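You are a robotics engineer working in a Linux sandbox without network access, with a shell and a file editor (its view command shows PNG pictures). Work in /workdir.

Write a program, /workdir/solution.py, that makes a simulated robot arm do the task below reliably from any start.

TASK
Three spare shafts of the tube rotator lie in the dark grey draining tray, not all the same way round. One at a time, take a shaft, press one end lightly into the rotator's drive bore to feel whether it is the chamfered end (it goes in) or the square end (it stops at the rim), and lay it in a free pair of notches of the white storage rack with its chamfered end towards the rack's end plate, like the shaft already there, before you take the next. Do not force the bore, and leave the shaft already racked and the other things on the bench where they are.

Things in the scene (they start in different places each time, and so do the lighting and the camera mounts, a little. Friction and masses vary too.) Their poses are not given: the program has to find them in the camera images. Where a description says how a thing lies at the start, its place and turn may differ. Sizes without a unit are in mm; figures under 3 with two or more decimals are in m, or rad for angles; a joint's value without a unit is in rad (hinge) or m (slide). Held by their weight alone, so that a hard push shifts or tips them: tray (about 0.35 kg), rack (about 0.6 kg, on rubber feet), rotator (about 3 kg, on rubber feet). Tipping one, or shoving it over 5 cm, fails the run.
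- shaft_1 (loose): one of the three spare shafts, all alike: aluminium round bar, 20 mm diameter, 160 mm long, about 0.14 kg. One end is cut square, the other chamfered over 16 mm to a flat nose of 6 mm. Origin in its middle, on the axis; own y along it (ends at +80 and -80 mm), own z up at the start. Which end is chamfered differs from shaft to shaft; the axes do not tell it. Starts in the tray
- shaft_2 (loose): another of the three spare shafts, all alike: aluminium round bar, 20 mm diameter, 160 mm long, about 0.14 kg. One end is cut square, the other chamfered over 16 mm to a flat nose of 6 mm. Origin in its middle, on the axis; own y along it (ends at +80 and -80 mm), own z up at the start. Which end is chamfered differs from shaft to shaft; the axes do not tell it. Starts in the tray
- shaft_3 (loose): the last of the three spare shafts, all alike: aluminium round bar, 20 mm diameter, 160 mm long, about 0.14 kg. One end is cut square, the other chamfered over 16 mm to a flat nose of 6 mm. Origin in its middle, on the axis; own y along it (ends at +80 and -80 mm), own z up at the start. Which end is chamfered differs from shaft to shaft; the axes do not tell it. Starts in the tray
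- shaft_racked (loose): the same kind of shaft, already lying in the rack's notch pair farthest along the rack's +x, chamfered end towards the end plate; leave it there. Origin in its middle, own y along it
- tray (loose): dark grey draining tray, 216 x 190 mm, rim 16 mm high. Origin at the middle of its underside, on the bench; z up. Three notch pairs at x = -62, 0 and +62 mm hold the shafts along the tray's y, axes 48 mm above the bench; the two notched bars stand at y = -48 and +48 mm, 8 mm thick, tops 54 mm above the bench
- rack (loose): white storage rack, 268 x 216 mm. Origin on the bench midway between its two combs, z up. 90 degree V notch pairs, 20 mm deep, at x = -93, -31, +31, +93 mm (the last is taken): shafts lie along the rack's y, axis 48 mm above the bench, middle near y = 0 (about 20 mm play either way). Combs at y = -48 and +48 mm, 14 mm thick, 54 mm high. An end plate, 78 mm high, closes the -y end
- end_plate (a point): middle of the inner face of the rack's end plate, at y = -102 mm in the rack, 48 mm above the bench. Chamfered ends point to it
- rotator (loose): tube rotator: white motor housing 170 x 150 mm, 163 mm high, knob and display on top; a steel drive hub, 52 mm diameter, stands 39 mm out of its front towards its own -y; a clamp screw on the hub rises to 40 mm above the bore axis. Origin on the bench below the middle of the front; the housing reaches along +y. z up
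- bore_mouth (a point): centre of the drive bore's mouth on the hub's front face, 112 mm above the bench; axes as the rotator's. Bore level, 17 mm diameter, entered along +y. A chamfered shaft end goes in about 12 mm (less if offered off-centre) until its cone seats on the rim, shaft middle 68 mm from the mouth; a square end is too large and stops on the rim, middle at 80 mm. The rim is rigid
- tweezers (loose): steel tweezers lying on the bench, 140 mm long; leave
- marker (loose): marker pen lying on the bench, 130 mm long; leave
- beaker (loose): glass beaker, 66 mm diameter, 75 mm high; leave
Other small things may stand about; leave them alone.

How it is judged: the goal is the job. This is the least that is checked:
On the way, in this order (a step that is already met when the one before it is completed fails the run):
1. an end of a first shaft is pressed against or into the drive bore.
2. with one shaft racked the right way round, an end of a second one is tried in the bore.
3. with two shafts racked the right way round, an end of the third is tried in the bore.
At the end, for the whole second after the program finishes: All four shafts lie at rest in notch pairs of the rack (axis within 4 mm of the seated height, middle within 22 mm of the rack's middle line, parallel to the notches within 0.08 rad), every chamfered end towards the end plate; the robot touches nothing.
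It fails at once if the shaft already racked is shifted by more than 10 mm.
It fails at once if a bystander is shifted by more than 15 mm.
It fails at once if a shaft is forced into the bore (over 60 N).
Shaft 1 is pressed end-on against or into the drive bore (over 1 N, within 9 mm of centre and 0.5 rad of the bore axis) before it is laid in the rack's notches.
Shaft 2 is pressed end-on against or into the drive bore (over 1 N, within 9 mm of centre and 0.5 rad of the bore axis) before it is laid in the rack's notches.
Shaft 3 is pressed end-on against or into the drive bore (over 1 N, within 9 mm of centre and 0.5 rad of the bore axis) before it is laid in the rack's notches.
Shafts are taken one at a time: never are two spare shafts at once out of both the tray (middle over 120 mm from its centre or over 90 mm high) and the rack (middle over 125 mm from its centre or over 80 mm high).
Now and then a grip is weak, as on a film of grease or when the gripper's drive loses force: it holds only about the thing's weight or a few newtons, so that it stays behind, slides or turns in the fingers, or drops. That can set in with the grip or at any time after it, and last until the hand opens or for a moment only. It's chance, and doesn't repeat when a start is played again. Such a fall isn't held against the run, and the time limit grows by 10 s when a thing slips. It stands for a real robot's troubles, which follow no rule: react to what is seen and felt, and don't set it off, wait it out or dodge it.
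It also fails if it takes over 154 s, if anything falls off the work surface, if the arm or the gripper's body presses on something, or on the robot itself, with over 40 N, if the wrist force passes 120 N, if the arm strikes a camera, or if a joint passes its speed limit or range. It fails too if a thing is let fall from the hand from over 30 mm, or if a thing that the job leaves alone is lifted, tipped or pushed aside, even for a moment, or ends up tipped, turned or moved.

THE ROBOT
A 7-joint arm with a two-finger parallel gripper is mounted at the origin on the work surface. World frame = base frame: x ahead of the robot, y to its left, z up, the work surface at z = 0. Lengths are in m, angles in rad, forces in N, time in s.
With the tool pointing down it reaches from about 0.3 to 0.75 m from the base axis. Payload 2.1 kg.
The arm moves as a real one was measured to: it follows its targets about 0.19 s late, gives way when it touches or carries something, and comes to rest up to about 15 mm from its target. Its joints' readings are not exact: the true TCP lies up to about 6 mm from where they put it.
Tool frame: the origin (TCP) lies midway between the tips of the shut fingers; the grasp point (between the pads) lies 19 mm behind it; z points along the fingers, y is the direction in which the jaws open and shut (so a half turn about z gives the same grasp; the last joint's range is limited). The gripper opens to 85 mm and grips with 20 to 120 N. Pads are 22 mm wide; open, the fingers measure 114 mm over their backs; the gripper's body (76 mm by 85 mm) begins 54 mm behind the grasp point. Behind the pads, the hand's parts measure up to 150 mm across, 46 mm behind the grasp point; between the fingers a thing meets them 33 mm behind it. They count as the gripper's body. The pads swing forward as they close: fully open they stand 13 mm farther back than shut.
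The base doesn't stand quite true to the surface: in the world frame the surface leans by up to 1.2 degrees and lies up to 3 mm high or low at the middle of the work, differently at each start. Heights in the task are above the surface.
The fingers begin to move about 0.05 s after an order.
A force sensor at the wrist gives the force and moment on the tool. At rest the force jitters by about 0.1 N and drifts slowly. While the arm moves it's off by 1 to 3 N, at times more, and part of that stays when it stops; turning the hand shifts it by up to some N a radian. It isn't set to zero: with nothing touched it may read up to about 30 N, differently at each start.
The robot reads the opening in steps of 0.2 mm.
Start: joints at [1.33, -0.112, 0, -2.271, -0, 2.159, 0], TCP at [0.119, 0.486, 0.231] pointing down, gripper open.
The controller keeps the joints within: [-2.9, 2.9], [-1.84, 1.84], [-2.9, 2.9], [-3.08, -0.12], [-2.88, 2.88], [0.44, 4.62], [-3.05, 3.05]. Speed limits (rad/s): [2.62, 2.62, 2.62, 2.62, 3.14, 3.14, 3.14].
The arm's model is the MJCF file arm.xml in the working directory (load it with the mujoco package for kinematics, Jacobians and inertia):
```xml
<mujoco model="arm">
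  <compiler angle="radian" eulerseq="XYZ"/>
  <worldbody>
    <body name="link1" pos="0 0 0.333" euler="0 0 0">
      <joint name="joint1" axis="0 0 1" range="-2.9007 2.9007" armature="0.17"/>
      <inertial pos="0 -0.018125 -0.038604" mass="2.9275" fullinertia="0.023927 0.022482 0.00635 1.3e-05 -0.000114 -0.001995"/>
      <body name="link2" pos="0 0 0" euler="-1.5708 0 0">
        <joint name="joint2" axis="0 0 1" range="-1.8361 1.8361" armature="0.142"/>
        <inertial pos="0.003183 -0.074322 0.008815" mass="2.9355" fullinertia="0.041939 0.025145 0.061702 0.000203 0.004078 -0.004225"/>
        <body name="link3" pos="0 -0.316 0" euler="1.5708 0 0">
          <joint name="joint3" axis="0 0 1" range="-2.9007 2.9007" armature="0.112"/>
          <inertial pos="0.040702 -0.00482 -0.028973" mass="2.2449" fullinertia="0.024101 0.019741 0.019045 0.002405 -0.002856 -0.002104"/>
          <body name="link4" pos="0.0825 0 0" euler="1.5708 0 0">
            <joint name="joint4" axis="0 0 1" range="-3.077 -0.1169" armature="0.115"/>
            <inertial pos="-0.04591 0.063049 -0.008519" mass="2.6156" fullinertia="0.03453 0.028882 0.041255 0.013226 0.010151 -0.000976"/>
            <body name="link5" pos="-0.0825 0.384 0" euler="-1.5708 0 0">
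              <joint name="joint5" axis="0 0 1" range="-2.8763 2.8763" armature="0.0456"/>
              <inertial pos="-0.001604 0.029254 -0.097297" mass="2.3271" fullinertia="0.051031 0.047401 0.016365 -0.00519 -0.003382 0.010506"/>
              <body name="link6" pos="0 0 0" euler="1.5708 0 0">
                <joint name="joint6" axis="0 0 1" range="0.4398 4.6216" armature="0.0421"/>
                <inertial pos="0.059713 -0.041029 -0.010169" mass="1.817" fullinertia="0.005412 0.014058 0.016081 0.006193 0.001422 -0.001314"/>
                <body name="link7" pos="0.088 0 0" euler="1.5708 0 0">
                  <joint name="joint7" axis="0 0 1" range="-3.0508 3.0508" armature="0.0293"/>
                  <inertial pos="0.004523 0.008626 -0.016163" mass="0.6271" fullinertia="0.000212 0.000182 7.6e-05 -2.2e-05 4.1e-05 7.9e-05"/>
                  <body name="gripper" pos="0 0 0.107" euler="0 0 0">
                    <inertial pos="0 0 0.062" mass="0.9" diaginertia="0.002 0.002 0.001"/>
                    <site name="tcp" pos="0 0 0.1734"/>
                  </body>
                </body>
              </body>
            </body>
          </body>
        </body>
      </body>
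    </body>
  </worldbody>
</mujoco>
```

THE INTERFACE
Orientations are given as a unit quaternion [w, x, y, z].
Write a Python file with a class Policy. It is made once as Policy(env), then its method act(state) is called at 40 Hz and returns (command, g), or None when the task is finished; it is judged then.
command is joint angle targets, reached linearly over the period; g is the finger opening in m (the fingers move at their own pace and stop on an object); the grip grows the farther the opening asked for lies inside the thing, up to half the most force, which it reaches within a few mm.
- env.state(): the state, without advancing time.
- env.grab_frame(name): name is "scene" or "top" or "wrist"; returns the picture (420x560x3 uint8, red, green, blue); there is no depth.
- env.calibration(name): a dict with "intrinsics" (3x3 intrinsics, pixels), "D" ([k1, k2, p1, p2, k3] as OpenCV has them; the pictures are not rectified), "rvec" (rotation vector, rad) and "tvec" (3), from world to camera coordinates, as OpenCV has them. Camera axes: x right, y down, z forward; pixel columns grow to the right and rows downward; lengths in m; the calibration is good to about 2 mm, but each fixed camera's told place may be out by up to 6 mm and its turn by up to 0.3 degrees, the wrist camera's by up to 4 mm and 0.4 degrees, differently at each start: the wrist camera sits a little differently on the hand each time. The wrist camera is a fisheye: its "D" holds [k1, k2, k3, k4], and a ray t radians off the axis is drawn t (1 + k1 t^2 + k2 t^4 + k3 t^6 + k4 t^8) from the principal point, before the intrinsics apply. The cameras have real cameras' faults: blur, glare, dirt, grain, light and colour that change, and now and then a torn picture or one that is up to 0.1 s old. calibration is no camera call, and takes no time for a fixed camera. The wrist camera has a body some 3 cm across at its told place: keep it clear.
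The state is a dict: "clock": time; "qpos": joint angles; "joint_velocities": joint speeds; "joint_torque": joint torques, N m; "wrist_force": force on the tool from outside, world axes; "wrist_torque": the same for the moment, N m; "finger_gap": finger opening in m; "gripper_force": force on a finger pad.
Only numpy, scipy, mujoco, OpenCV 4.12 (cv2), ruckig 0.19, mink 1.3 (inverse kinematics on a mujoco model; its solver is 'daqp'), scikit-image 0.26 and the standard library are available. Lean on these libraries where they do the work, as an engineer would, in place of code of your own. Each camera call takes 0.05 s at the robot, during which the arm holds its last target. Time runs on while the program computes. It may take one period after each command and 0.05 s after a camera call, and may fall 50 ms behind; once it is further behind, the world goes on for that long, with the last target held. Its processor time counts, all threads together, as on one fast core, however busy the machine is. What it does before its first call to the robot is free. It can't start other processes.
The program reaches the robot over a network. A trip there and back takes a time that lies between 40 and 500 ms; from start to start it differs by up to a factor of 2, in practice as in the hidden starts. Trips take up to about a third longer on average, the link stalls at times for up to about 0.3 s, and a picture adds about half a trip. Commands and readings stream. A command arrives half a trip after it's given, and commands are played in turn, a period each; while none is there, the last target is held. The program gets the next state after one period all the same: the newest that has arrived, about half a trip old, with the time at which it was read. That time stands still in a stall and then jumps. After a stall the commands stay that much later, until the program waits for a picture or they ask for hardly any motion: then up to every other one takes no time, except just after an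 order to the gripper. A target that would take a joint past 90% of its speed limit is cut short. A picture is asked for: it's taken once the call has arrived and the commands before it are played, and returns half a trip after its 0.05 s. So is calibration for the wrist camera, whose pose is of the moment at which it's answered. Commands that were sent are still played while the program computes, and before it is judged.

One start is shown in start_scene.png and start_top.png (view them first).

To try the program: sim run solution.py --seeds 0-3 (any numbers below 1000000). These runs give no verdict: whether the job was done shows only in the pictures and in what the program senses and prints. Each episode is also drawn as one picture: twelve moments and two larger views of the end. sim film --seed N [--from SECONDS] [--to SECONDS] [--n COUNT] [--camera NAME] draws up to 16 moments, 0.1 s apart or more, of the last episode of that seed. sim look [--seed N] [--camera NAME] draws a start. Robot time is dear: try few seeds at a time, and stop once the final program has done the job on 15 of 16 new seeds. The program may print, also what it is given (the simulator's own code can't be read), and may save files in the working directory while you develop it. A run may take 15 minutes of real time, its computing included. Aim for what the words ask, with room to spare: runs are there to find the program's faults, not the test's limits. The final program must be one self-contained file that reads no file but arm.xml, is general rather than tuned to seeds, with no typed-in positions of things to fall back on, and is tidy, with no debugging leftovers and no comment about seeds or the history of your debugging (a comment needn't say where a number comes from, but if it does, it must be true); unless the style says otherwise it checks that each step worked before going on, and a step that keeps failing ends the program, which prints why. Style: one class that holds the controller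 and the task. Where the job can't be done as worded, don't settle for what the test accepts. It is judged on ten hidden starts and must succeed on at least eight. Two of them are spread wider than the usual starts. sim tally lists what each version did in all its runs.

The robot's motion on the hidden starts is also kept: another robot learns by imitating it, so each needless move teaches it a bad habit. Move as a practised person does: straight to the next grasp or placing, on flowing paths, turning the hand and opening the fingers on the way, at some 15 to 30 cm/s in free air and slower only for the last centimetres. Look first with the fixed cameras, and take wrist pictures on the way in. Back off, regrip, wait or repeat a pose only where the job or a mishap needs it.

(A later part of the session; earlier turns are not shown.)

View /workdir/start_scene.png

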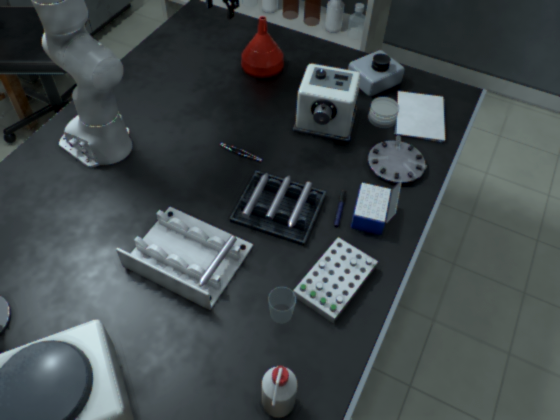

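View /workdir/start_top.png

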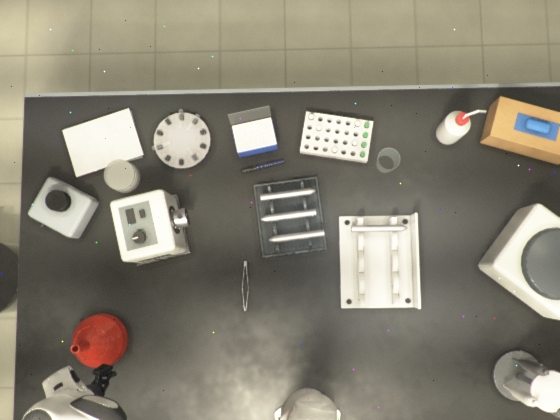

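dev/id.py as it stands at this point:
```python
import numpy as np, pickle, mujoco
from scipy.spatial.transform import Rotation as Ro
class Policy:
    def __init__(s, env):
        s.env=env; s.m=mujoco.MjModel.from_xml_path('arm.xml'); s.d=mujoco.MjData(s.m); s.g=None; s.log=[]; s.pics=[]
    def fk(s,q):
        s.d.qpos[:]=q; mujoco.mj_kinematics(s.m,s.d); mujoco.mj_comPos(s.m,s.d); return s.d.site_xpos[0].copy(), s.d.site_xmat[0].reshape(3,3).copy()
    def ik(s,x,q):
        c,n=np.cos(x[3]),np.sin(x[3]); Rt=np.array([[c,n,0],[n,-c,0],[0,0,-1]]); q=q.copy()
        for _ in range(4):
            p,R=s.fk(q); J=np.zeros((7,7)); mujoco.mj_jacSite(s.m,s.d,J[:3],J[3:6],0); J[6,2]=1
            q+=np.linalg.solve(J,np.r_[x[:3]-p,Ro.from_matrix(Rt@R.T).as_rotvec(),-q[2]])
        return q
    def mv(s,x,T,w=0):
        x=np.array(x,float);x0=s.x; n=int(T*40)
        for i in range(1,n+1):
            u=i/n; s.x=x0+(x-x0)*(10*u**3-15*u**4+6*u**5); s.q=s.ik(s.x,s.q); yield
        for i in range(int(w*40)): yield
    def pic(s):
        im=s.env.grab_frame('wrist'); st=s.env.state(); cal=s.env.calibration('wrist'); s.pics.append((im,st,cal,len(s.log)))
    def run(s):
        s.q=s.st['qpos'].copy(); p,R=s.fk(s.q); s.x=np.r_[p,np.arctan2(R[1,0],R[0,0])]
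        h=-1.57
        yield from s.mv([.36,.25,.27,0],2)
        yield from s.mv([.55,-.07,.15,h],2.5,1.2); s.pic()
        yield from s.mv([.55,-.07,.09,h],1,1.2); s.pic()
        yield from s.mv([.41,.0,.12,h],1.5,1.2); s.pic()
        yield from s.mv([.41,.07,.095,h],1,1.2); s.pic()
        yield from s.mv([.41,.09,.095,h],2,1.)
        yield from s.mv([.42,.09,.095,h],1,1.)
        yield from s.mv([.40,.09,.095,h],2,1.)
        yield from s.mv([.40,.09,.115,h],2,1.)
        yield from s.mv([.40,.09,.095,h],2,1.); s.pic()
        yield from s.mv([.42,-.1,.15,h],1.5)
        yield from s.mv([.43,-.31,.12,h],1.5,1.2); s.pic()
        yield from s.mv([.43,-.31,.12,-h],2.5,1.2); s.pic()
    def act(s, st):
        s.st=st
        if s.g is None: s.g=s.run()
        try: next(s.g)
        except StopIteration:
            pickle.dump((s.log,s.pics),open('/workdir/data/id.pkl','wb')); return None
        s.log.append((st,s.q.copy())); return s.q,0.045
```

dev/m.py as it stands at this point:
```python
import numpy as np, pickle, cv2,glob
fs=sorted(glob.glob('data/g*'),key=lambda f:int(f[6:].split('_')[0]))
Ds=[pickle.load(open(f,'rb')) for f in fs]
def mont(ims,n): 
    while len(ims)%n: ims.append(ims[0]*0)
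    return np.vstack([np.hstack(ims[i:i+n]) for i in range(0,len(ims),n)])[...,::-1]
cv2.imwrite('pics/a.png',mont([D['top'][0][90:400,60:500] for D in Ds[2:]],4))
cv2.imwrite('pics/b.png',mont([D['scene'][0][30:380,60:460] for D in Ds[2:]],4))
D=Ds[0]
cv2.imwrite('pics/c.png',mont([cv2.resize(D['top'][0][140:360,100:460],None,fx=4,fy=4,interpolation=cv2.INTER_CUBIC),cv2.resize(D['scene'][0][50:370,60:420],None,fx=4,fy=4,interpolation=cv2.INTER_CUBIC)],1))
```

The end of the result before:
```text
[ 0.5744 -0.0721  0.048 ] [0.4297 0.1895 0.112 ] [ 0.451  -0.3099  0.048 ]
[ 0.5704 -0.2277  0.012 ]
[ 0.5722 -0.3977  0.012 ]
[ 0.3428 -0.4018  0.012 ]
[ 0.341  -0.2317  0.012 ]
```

```bash
cd /workdir; sed -i 's/\[.55,-.07/[.574,-.072/g' dev/id.py; sim run dev/id.py --seeds 1; cat > dev/pid.py <<'E'
import numpy as np,pickle,cv2,sys
sys.path.insert(0,'dev')
from id import Policy
P=Policy(None)
log,pics=pickle.load(open('data/id.pkl','rb'))
ims=[p[0][...,::-1] for p in pics]+[pics[0][0]*0]
cv2.imwrite('pics/a.png',cv2.resize(np.vstack([np.hstack(ims[i:i+2]) for i in range(0,4,2)]),None,fx=1.7,fy=1.7,interpolation=cv2.INTER_CUBIC))
cv2.imwrite('pics/b.png',cv2.resize(np.vstack([np.hstack(ims[i:i+2]) for i in range(4,8,2)]),None,fx=1.7,fy=1.7,interpolation=cv2.INTER_CUBIC))
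np.set_printoptions(precision=1,suppress=True,linewidth=200)
for i in range(0,len(log),10):
    st,q=log[i];print(i,'%.2f'%st['clock'],P.fk(q)[0]*1e3,(P.fk(st['qpos'])[0]-P.fk(q)[0])*1e3,(st['qpos']-q)*1e3,st['wrist_force'])
E
python dev/pid.py; python -c "import matplotlib"
```

View /workdir/pics/a.png

View /workdir/pics/b.png

```text
seed 1: ran (46.73 s)
  peaks (forces smoothed over 0.04 s; joint_speed as a share of its limit): {'wrist_N': 2.17, 'joint_speed': 0.65}
seed 1 drawn, picture: /workdir/pics/film_19_1.png
1 run
0 0.00 [119.3 485.8 231.8] [-0.  0. -0.] [ 0.  -0.7 -0.  -1.   0.   1.3 -0. ] [  2.7 -16.8  -7.7]
10 0.00 [124.3 480.9 232.6] [-5.   4.9 -0.8] [ 12.2  10.6  -0.    9.5   0.    2.1 -15.6] [  2.7 -16.8  -7.7]
20 0.17 [147.5 458.2 236.3] [-28.2  27.6  -4.5] [ 70.6  60.2   0.   53.8   0.    7.4 -85.2] [  2.7 -16.9  -7.7]
30 0.48 [190.6 416.  243.1] [-71.2  69.8 -11.3] [ 188.7  139.7   -0.   117.8    0.    23.  -205. ] [  2.7 -16.8  -7.7]
40 0.74 [245.3 362.4 251.8] [-121.3  122.1  -20.1] [ 346.2  211.2   -1.8  163.5    0.    48.5 -338.4] [  1.9 -16.   -8.5]
50 1.00 [298.6 310.1 260.3] [-149.9  159.8  -29.5] [ 463.2  224.8   -3.2  148.3    0.    73.4 -403. ] [  2.1 -16.6  -6.5]
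60 1.23 [338.2 271.4 266.5] [-149.9  165.4  -30.6] [ 494.3  165.    -7.2   81.6    0.    79.2 -408.5] [  2.  -16.8  -7.5]
70 1.44 [357.1 252.8 269.5] [-131.3  146.5  -26.3] [ 448.5   95.2   -9.1   22.5    0.    69.1 -354.9] [  5.2 -14.8  -9.4]
80 1.75 [360. 250. 270.] [-65.4  79.3 -14.9] [ 244.4   26.   -11.7  -15.3    0.    40.8 -216.3] [  2.8 -17.3  -8.5]
90 1.86 [362.4 246.4 268.7] [-53.2  66.6 -10.7] [ 207.3   14.2  -14.4  -15.6   -0.    31.6 -200.4] [  2.3 -16.3  -4.4]
100 2.17 [374.1 228.8 262.1] [-30.7  44.4  -1.2] [ 135.9   -1.2  -14.4   -5.2    0.     8.  -128.4] [  3.5 -16.   -8.7]
110 2.40 [397.8 193.1 248.8] [-37.5  58.7  13.4] [ 171.   -26.5  -14.4    9.6    0.   -30.5 -165.2] [  2.7 -17.7  -6.7]
120 2.74 [431.7 142.2 229.8] [-68.8 107.1  33.5] [ 296.5  -86.7  -14.3    5.1    0.   -85.1 -255.4] [  1.5 -16.6  -7.4]
130 2.80 [471.   83.  207.8] [-107.7  165.6   55.6] [ 438.5 -187.1  -14.2  -39.4    0.  -141.1 -396. ] [  1.4 -16.3  -7.2]
140 3.24 [509.7  24.7 186. ] [-124.8  186.3   72.9] [ 465.7 -301.9  -14.3 -121.9    0.  -183.  -478.4] [  1.6 -15.1  -9.3]
150 3.45 [541.9 -23.7 168. ] [-134.6  197.4   78.9] [ 459.6 -389.5  -14.3 -221.     0.  -175.4 -548.6] [  1.4 -15.8  -6. ]
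160 3.74 [563.2 -55.7 156.1] [-118.2  162.9   64.4] [ 348.  -395.2  -14.3 -295.     0.  -103.9 -506.4] [  3.5 -16.   -7.8]
170 3.87 [572.6 -70.  150.8] [-110.9  146.8   58.1] [ 299.8 -386.6  -14.3 -316.5    0.   -72.8 -479.7] [  0.6 -16.3  -9.6]
180 4.25 [574. -72. 150.] [-59.2  65.   29. ] [ 125.5 -213.8  -14.3 -200.9    0.   -16.3 -251.8] [  2.  -18.   -8.5]
190 4.49 [574. -72. 150.] [-33.2  27.2  13. ] [  56.7 -110.5  -14.3 -113.     0.    -5.9 -131.2] [  1.9 -14.9  -6.7]
200 4.69 [574. -72. 150.] [-18.8   8.3   4.1] [ 25.3 -51.4 -14.3 -57.7   0.   -5.3 -65.3] [  3.1 -17.5  -8.8]
210 4.99 [574. -72. 150.] [-8.9 -0.6 -1.1] [ 11.9 -14.2 -14.3 -20.7   0.   -5.3 -25. ] [  1.7 -16.4  -7.4]
220 5.22 [574. -72. 150.] [-7.6 -0.7 -1. ] [ 11.9 -11.7 -14.1 -17.    0.   -5.3 -19.6] [  1.9 -15.5  -7.4]
230 6.97 [574.  -72.  149.8] [-7.4 -0.7 -0.6] [ 11.9 -12.1 -14.1 -16.5   0.   -5.8 -18.8] [  1.6 -15.7  -7.4]
240 7.22 [574.  -72.  138.1] [-7.4 -0.7 11. ] [ 11.9 -30.1 -14.1  -8.2   0.  -32.1 -18.8] [  1.9 -15.4  -7.3]
250 7.54 [574.  -72.  111.7] [-7.4 -0.7 37.5] [ 11.9 -73.9 -14.1   6.7   0.  -90.9 -18.8] [  1.7 -15.7  -7.4]
260 7.80 [574.  -72.   92.4] [-7.4 -0.7 56.7] [  11.9 -108.3  -14.1   14.1    0.  -132.8  -18.8] [  1.7 -15.6  -7.1]
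270 8.00 [574. -72.  90.] [-7.7 -0.7 57.2] [  11.9 -109.2  -14.1   14.9   -0.  -136.5  -18.8] [  1.6 -15.5  -6.5]
280 8.17 [574. -72.  90.] [-6.  -0.9 48.4] [  11.9  -91.   -14.1   14.9    0.  -118.1  -18.6] [  2.2 -16.1  -7.2]
290 8.35 [574. -72.  90.] [-3.7 -1.3 29.4] [ 11.9 -53.7 -14.1  13.    0.  -79.7 -18.6] [  1.2 -15.6  -7.5]
300 8.78 [574. -72.  90.] [-3.2 -1.5 -1.1] [ 11.9   4.7 -14.1   9.    0.  -23.1 -18.5] [  1.9 -15.7  -8.1]
310 9.05 [574. -72.  90.] [-2.9 -1.6 -1. ] [ 11.9   4.7 -14.1   9.    0.  -22.  -18.4] [  1.9 -15.7  -7.5]
320 10.77 [573.2 -71.6  90.2] [-2.  -2.  -1.1] [ 11.5   7.1 -14.1  12.3   0.  -22.8 -18.9] [  1.9 -15.8  -7.5]
330 11.00 [557.  -64.5  93.1] [14.1 -9.  -4.1] [  2.5  53.8 -14.1  75.1   0.  -38.9 -27.8] [  1.8 -15.9  -7.5]
340 11.20 [517.2 -47.  100.4] [ 54.  -26.5 -11.4] [-22.1 169.3 -14.1 222.1   0.  -70.5 -52.5] [  2.  -15.7  -7.5]
350 11.51 [466.8 -25.  109.6] [104.3 -48.6 -20.6] [-59.5 318.5 -14.1 394.    0.  -93.2 -89.8] [  1.9 -15.8  -7.5]
360 11.78 [427.   -7.5 116.9] [143.2 -65.  -28.7] [ -95.4  442.6  -12.5  517.9    0.   -94.  -123.7] [  2.8 -15.8  -7.8]
370 12.03 [410.8  -0.4 119.8] [141.5 -63.2 -33.9] [-109.3  457.1   -4.1  501.7    0.   -69.3 -128.1] [  3.7 -16.5  -7.6]
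380 12.25 [410.   0. 120.] [107.7 -46.1 -28.2] [ -87.1  363.6   -1.7  379.9    0.   -46.4 -103.8] [  1.9 -15.   -7.5]
390 12.48 [410.   0. 120.] [ 61.3 -23.8 -17.8] [-50.1 226.2  -0.3 223.3   0.  -31.4 -66.5] [  0.5 -15.1  -7.1]
400 12.75 [410.   0. 120.] [18.6 -7.1 -8.3] [-16.4  91.6  -0.1  85.8   0.  -27.8 -32.3] [  0.5 -16.7  -6.2]
410 12.97 [410.   0. 120.] [ 3.4 -3.3 -4. ] [ -7.8  36.3  -0.1  34.6   0.  -26.5 -22.6] [  2.  -15.7  -6.9]
420 13.22 [410.   0. 120.] [ 1.2 -3.2 -3.3] [ -7.8  26.8  -0.1  25.7   0.  -24.4 -22.3] [  2.2 -16.2  -7.3]
430 15.03 [410.    2.8 119. ] [ 1.2 -6.1 -2.3] [-14.7  24.2  -0.1  26.1   0.  -27.2 -29.1] [  2.1 -16.   -7.6]
440 15.29 [410.   25.3 111. ] [  1.3 -28.6   5.7] [-69.4   1.5  -0.1  28.6   0.  -52.3 -83.9] [  2.1 -15.9  -7.5]
450 15.52 [410.   56.2  99.9] [  1.3 -59.4  16.7] [-143.9  -35.9   -0.1   24.6    0.   -85.8 -158.4] [  2.2 -15.8  -7.6]
460 15.81 [410.   69.7  95.1] [  1.3 -71.4  21.3] [-172.4  -54.5   -0.1   18.9    0.   -97.4 -185.6] [  2.2 -16.2  -8.1]
470 16.03 [410.  70.  95.] [  0.2 -56.3  19.1] [-135.6  -54.7   -0.1    9.8    0.   -83.5 -149. ] [  1.3 -16.8  -7.5]
480 16.32 [410.  70.  95.] [ -1.8 -21.4  10.4] [-50.5 -33.5  -0.    2.1   0.  -49.2 -66. ] [  2.8 -14.8  -7.3]
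490 16.55 [410.  70.  95.] [-3.7 -4.8  2.3] [-10.2  -9.5   0.3   2.2   0.  -28.  -26.2] [  1.6 -15.3  -8.2]
500 16.77 [410.  70.  95.] [-3.8 -3.9  0.5] [ -8.   -4.3   0.3   2.1   0.  -23.7 -22.4] [  1.7 -15.9  -7.4]
510 17.06 [410.  70.  95.] [-3.8 -3.8  0.6] [ -8.   -4.3   0.3   2.1   0.  -23.4 -22.1] [  1.7 -15.9  -7.3]
520 18.88 [410.   70.2  95. ] [-3.7 -4.1  0.6] [ -8.6  -4.5   0.3   2.    0.  -23.4 -22.7] [  1.6 -15.8  -7.5]
530 19.18 [410.   71.8  95. ] [-3.7 -5.7  0.6] [-12.3  -5.2   0.3   1.2   0.  -23.2 -26.4] [  1.6 -15.9  -7.4]
540 19.40 [410.   75.1  95. ] [-3.7 -9.   0.6] [-20.1  -6.7   0.3  -0.6  -0.  -22.9 -34.1] [  1.8 -15.8  -7.5]
550 19.66 [410.   79.5  95. ] [ -3.8 -13.4   0.6] [-30.5  -8.9   0.3  -3.3   0.  -22.5 -44.4] [  1.6 -15.9  -7.3]
560 19.90 [410.   84.1  95. ] [ -3.8 -17.7   0.6] [-40.7 -11.3   0.3  -6.1   0.  -21.9 -53.7] [  1.6 -15.9  -7.6]
570 20.12 [410.   87.7  95. ] [ -4.  -19.2   0.6] [-43.8 -13.2   0.3  -8.4   0.  -21.3 -56.8] [  1.4 -15.6  -7.6]
580 20.36 [410.   89.6  95. ] [ -4.6 -17.2   0.6] [-38.8 -14.3   0.3  -9.7   0.  -20.6 -52. ] [  1.6 -15.7  -7.7]
590 20.57 [410.  90.  95.] [ -5.1 -14.    0.7] [-30.9 -14.5   0.3 -10.    0.  -20.2 -44.2] [  2.  -16.3  -7.6]
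600 20.93 [410.  90.  95.] [-6.  -8.4  0.6] [-17.1 -14.3   0.3 -10.    0.  -19.3 -30.4] [  1.9 -16.3  -7.8]
610 21.18 [410.  90.  95.] [-6.4 -6.3  0.5] [-12.  -13.8   0.3 -10.    0.  -18.7 -25.2] [  2.  -16.1  -8.1]
620 21.43 [410.  90.  95.] [-6.5 -5.8  0.5] [-10.7 -13.7   0.3 -10.    0.  -18.6 -23.8] [  2.2 -16.   -7.6]
630 21.50 [410.  90.  95.] [-6.5 -5.8  0.5] [-10.7 -13.7   0.3 -10.    0.  -18.5 -23.8] [  1.9 -16.   -7.5]
640 21.73 [410.8  90.   95. ] [-7.3 -5.8  0.5] [-10.3 -15.7   0.3 -12.4   0.  -18.1 -23.4] [  2.1 -16.1  -7.5]
650 22.11 [414.5  90.   95. ] [-11.   -5.8   0.5] [ -8.4 -25.3   0.3 -24.1   0.  -16.1 -21.5] [  2.1 -15.9  -7.7]
660 22.42 [418.7  90.   95. ] [-15.2  -5.8   0.5] [ -6.4 -35.9   0.3 -37.    0.  -13.8 -19.4] [  2.  -15.9  -7.6]
670 22.62 [420.  90.  95.] [-16.5  -5.8   0.5] [ -5.7 -39.3   0.3 -41.2   0.  -13.  -18.8] [  2.1 -15.9  -7.5]
680 22.88 [420.  90.  95.] [-15.9  -5.7   0.6] [ -5.7 -38.1   0.3 -39.6   0.  -12.8 -18.8] [  2.1 -15.8  -7.4]
690 23.18 [420.  90.  95.] [-11.2  -4.7   1. ] [ -5.7 -28.2   0.3 -27.    0.  -12.7 -18.8] [  2.2 -15.8  -7.5]
700 23.33 [420.  90.  95.] [-8.8 -4.2  0.9] [ -5.7 -21.5   0.3 -19.7   0.  -12.7 -18.8] [  1.5 -15.6  -7.2]
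710 23.66 [420.  90.  95.] [-6.7 -3.8  0.2] [ -5.7 -13.8   0.3 -12.6   0.  -12.7 -18.8] [  1.9 -16.   -7.5]
720 23.88 [419.8  90.   95. ] [-6.4 -3.8  0.1] [ -5.9 -12.8   0.3 -11.6   0.  -12.9 -18.9] [  2.  -15.6  -7.4]
730 24.12 [418.2  90.   95. ] [-4.8 -3.8  0.1] [ -6.6  -8.8   0.3  -6.7   0.  -13.8 -19.7] [  2.  -15.8  -7.4]
740 24.38 [414.9  90.   95. ] [-1.5 -3.8  0.1] [ -8.2  -0.4   0.3   3.6   0.  -15.7 -21.3] [  2.  -15.6  -7.7]
750 24.66 [410.5  90.   95. ] [ 2.9 -3.8  0.1] [-10.5  11.    0.3  17.4   0.  -18.  -23.5] [  2.  -15.8  -7.7]
760 24.93 [405.9  90.   95. ] [ 7.4 -3.8  0.1] [-12.8  22.8   0.3  31.5   0.  -20.4 -25.9] [  1.9 -15.6  -7.7]
770 25.15 [402.3  90.   95. ] [11.  -3.8  0.1] [-14.7  32.1   0.3  42.5   0.  -22.1 -27.7] [  2.  -15.8  -7.5]
780 25.39 [400.4  90.   95. ] [12.8 -3.8 -0. ] [-15.7  37.2   0.3  48.1   0.  -23.  -28.8] [  1.7 -15.6  -7.5]
790 25.66 [400.  90.  95.] [10.9 -4.1 -1.5] [-15.5  38.3   0.3  45.4   0.  -23.2 -28.5] [  2.1 -15.9  -7.7]
800 25.93 [400.  90.  95.] [ 7.2 -3.9 -3.7] [-13.2  38.3   0.3  39.    0.  -23.2 -26.3] [  2.4 -15.4  -7.4]
810 26.09 [400.  90.  95.] [ 5.2 -3.8 -4.9] [-12.   37.7   0.3  35.2   0.  -23.2 -25.1] [  2.8 -16.   -7.7]
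820 26.37 [400.  90.  95.] [ 3.1 -3.8 -5. ] [-11.   33.3   0.3  29.7   0.  -23.2 -24. ] [  2.  -15.7  -7.8]
830 26.68 [400.  90.  95.] [ 2.5 -3.9 -4.6] [-10.9  30.5   0.3  27.6   0.  -23.2 -23.9] [  2.1 -16.   -7.6]
840 26.80 [400.   90.   95.2] [ 2.5 -3.9 -4.9] [-10.9  31.1   0.3  27.4   0.  -22.4 -23.9] [  2.  -16.   -7.6]
850 27.18 [400.   90.   96.8] [ 2.5 -3.9 -6.4] [-10.9  35.4   0.3  26.7   0.  -17.4 -23.8] [  2.2 -15.9  -7.7]
860 27.43 [400.   90.  100.1] [ 2.5 -3.9 -9.7] [-10.9  44.3   0.3  25.2   0.   -7.  -23.8] [  2.2 -15.9  -7.7]
870 27.68 [400.   90.  104.5] [  2.6  -3.9 -14. ] [-10.9  56.    0.3  23.1   0.    7.  -23.8] [  2.3 -16.1  -7.6]
880 27.91 [400.   90.  109.1] [  2.9  -3.8 -17.9] [-10.9  66.4   0.3  20.7   0.   21.4 -23.9] [  2.  -15.9  -7.8]
890 28.12 [400.   90.  112.7] [  3.7  -3.6 -20.2] [-10.9  72.4   0.3  18.6   0.   32.8 -23.8] [  2.4 -15.7  -7.4]
900 28.40 [400.   90.  114.6] [  5.5  -3.2 -18.8] [-10.8  69.2   0.3  17.3   0.   38.8 -23.9] [  2.2 -16.2  -7.9]
910 28.68 [400.  90. 115.] [  7.2  -2.8 -14.6] [-10.7  58.    0.3  16.6   0.   37.1 -23.8] [  1.9 -15.6  -7.9]
920 28.93 [400.  90. 115.] [  6.9  -2.9 -10.6] [-10.7  46.2   0.3  16.6   0.   26.3 -23.8] [  1.7 -15.7  -7.5]
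930 29.16 [400.  90. 115.] [ 6.6 -2.9 -7.6] [-10.7  37.3   0.3  16.5   0.   18.1 -23.8] [  2.2 -15.4  -7.9]
940 29.25 [400.  90. 115.] [ 6.5 -2.9 -6.9] [-10.7  35.2   0.4  16.6   0.   16.1 -23.8] [  1.9 -15.5  -7.8]
950 29.49 [400.  90. 115.] [ 6.5 -3.  -6. ] [-10.7  32.7   0.3  16.6   0.   13.8 -23.9] [  2.  -15.8  -7.7]
960 29.89 [400.   90.  114.8] [ 6.5 -3.  -5.8] [-10.7  32.    0.3  16.7   0.   12.9 -23.9] [  2.  -15.8  -7.5]
970 30.18 [400.   90.  113.2] [ 6.4 -3.  -4.2] [-10.7  27.9   0.3  17.6   0.    7.9 -23.8] [  2.  -15.6  -7.6]
980 30.43 [400.   90.  109.9] [ 6.4 -3.  -0.9] [-10.7  19.5   0.3  19.5   0.   -2.5 -23.9] [  2.1 -15.8  -7.6]
990 30.65 [400.   90.  105.5] [ 6.5 -3.   3.5] [-10.7   7.8   0.3  21.9   0.  -16.5 -23.9] [  2.1 -15.6  -7.4]
1000 30.92 [400.   90.  100.9] [ 6.1 -3.   7.8] [-10.7  -4.4   0.3  23.6   0.  -30.9 -23.9] [  2.4 -16.   -7.7]
1010 31.14 [400.   90.   97.3] [ 5.4 -3.2 10.9] [-10.7 -14.1   0.3  23.8   0.  -42.3 -23.8] [  1.9 -15.9  -7.9]
1020 31.36 [400.   90.   95.4] [ 3.7 -3.6 11.7] [-10.7 -19.3   0.3  21.5   0.  -48.3 -23.8] [  1.9 -16.   -7.1]
1030 31.52 [400.  90.  95.] [ 1.9 -3.9 10.9] [-10.7 -20.5   0.3  18.4   0.  -49.7 -23.8] [  2.1 -15.6  -7.9]
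1040 31.83 [400.  90.  95.] [-0.7 -4.5  8. ] [-10.7 -17.4   0.3  13.5   0.  -47.  -23.7] [  1.7 -15.5  -7.3]
1050 32.12 [400.  90.  95.] [-0.9 -4.5  4.1] [-10.7  -7.2   0.3  11.6   0.  -35.8 -23.7] [  2.  -15.8  -8. ]
1060 32.29 [400.  90.  95.] [-0.9 -4.5  2.5] [-10.7  -2.6   0.3  11.5  -0.  -31.6 -23.7] [  1.9 -16.   -7.3]
1070 32.54 [400.  90.  95.] [-0.8 -4.5  1.8] [-10.7  -0.4   0.3  11.5   0.  -29.7 -23.7] [  1.8 -15.7  -7.2]
1080 34.40 [400.5  84.9  96.5] [-1.4  0.5  0.4] [  1.6   5.1   0.3  12.7   0.  -25.3 -11.3] [  1.7 -15.9  -7.5]
1090 34.62 [403.7  54.7 105.2] [-4.5 30.8 -8.4] [76.  34.4  0.3 14.9  0.   1.8 63. ] [  1.7 -15.8  -7.2]
1100 34.88 [409.4   0.9 120.8] [-10.2  84.5 -24. ] [208.3  69.1   0.3  -0.4   0.   51.8 195.4] [  1.7 -15.9  -7.2]
1110 35.17 [415.3 -55.3 137.1] [-16.1 140.6 -40.2] [342.7  80.1   0.3 -42.2   0.  104.6 330.1] [  1.7 -15.8  -7.3]
1120 35.34 [419.1 -91.3 147.5] [-18.3 168.8 -50.6] [405.3  73.9   0.3 -82.    0.  138.2 406.5] [  1.9 -14.6  -7.9]
1130 35.67 [ 420. -100.  150.] [ -9.7 117.4 -43.5] [277.6  45.6  -1.6 -91.5   0.  131.3 289. ] [  3.3 -15.4  -7.4]
1140 35.83 [ 420.3 -105.6  149.2] [ -6.7  82.1 -30.8] [193.   16.7  -3.9 -81.1   0.   95.7 204.6] [  2.1 -15.3  -8. ]
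1150 36.15 [ 421.9 -139.   144.4] [-3.1 56.  -6. ] [126.8 -39.   -4.6 -63.4   0.   28.7 138.5] [  1.6 -15.9  -8.3]
1160 36.42 [ 424.7 -198.4  135.9] [-4.3 99.8  8.5] [ 210.7 -124.4   -4.6 -117.7    0.    -0.9  220.4] [  2.4 -16.4  -7.4]
1170 36.64 [ 427.6 -260.6  127.1] [ -7.6 159.8  17.6] [ 316.  -226.8   -4.6 -218.2    0.    -2.5  322.9] [  1.5 -15.3  -7.5]
1180 36.92 [ 429.5 -300.4  121.4] [-12.1 168.7  23.9] [ 309.1 -284.    -4.6 -279.6    0.     4.2  316.2] [  0.5 -15.6  -7.5]
1190 37.14 [ 430. -310.  120.] [-13.8 129.2  21.8] [ 219.1 -247.1   -4.6 -248.6    0.     6.8  228.2] [  1.8 -15.4  -8.1]
1200 37.41 [ 430. -310.  120.] [-12.5  62.7  13.6] [  94.5 -143.    -4.6 -148.     0.     6.8  105.4] [  1.9 -13.8  -5.2]
1210 37.67 [ 430. -310.  120.] [-8.5 16.8  4. ] [ 21.6 -50.2  -4.6 -56.6   0.    6.8  32.4] [  2.3 -15.9  -7.2]
1220 37.90 [ 430. -310.  120.] [-4.6  4.9 -0.7] [  7.2 -15.   -4.6 -22.8   0.    6.8  16.5] [  1.9 -15.9  -7.4]
1230 38.08 [ 430. -310.  120.] [-3.4  4.1 -1.1] [  7.2 -10.7  -4.6 -18.2   0.    6.8  16.1] [  1.7 -15.4  -7.6]
1240 38.24 [ 430. -310.  120.] [-3.2  3.9 -0.9] [  7.2 -10.7  -4.6 -17.7   0.    6.8  16.1] [  2.1 -15.6  -7.6]
1250 40.23 [ 430. -310.  120.] [-3.2  3.9 -0.9] [  7.2 -10.7  -4.6 -17.7   0.    6.8  51.2] [  2.  -15.7  -7.6]
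1260 40.46 [ 430. -310.  120.] [-3.2  3.9 -0.9] [  7.2 -10.7  -4.6 -17.7   0.    6.8 222.9] [  2.2 -15.8  -7.4]
1270 40.73 [ 430. -310.  120.] [-3.2  3.9 -0.9] [  7.2 -10.7  -4.6 -17.7   0.    6.8 568.4] [  1.9 -15.9  -7.7]
1280 40.90 [ 430. -310.  120.] [-3.2  3.9 -0.9] [   7.2  -10.7   -4.6  -17.7    0.     6.9 1039.6] [  1.9 -15.1  -7.2]
1290 41.10 [ 430. -310.  120.] [-3.2  3.9 -0.9] [   7.2  -10.7   -4.6  -17.7    0.     6.8 1516.5] [  1.8 -15.5  -6.5]
1300 41.42 [ 430. -310.  120.] [-3.1  3.9 -0.8] [   7.2  -10.7   -4.6  -17.5    0.     6.8 1782.5] [  1.3 -16.2  -6.1]
1310 41.67 [ 430. -310.  120.] [-3.   3.8 -0.7] [   7.2  -10.7   -4.6  -17.1    0.     6.8 1811.9] [  1.3 -14.8  -9.4]
1320 41.83 [ 430. -310.  120.] [-2.9  3.7 -0.6] [   7.2  -10.7   -4.6  -16.9   -0.     6.8 1785.3] [  2.  -16.9  -8. ]
1330 42.17 [ 430. -310.  120.] [-2.8  3.6 -0.5] [   7.2  -10.7   -4.6  -16.8    0.     6.8 1236.8] [  2.1 -17.   -6.6]
1340 42.46 [ 430. -310.  120.] [-2.9  3.6 -0.5] [  7.2 -10.7  -4.6 -16.8   0.    6.8 679.8] [  3.1 -18.   -7.9]
1350 42.68 [ 430. -310.  120.] [-2.8  3.7 -0.5] [  7.2 -10.7  -4.6 -16.8   0.    6.9 318. ] [  2.9 -16.7  -6.5]
1360 42.88 [ 430. -310.  120.] [-2.8  3.7 -0.5] [  7.3 -10.7  -4.6 -16.8   0.    6.9 173.5] [  2.8 -16.6  -7.8]
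1370 43.23 [ 430. -310.  120.] [-2.9  3.7 -0.5] [  7.2 -10.7  -4.6 -16.8   0.    6.8  32.7] [  2.1 -16.3  -7.6]
1380 43.45 [ 430. -310.  120.] [-2.8  3.7 -0.5] [  7.2 -10.7  -4.6 -16.8   0.    6.8  18.4] [  2.7 -16.4  -7.8]
Traceback (most recent call last):
  File "<string>", line 1, in <module>
    import matplotlib
ModuleNotFoundError: No module named 'matplotlib'
```

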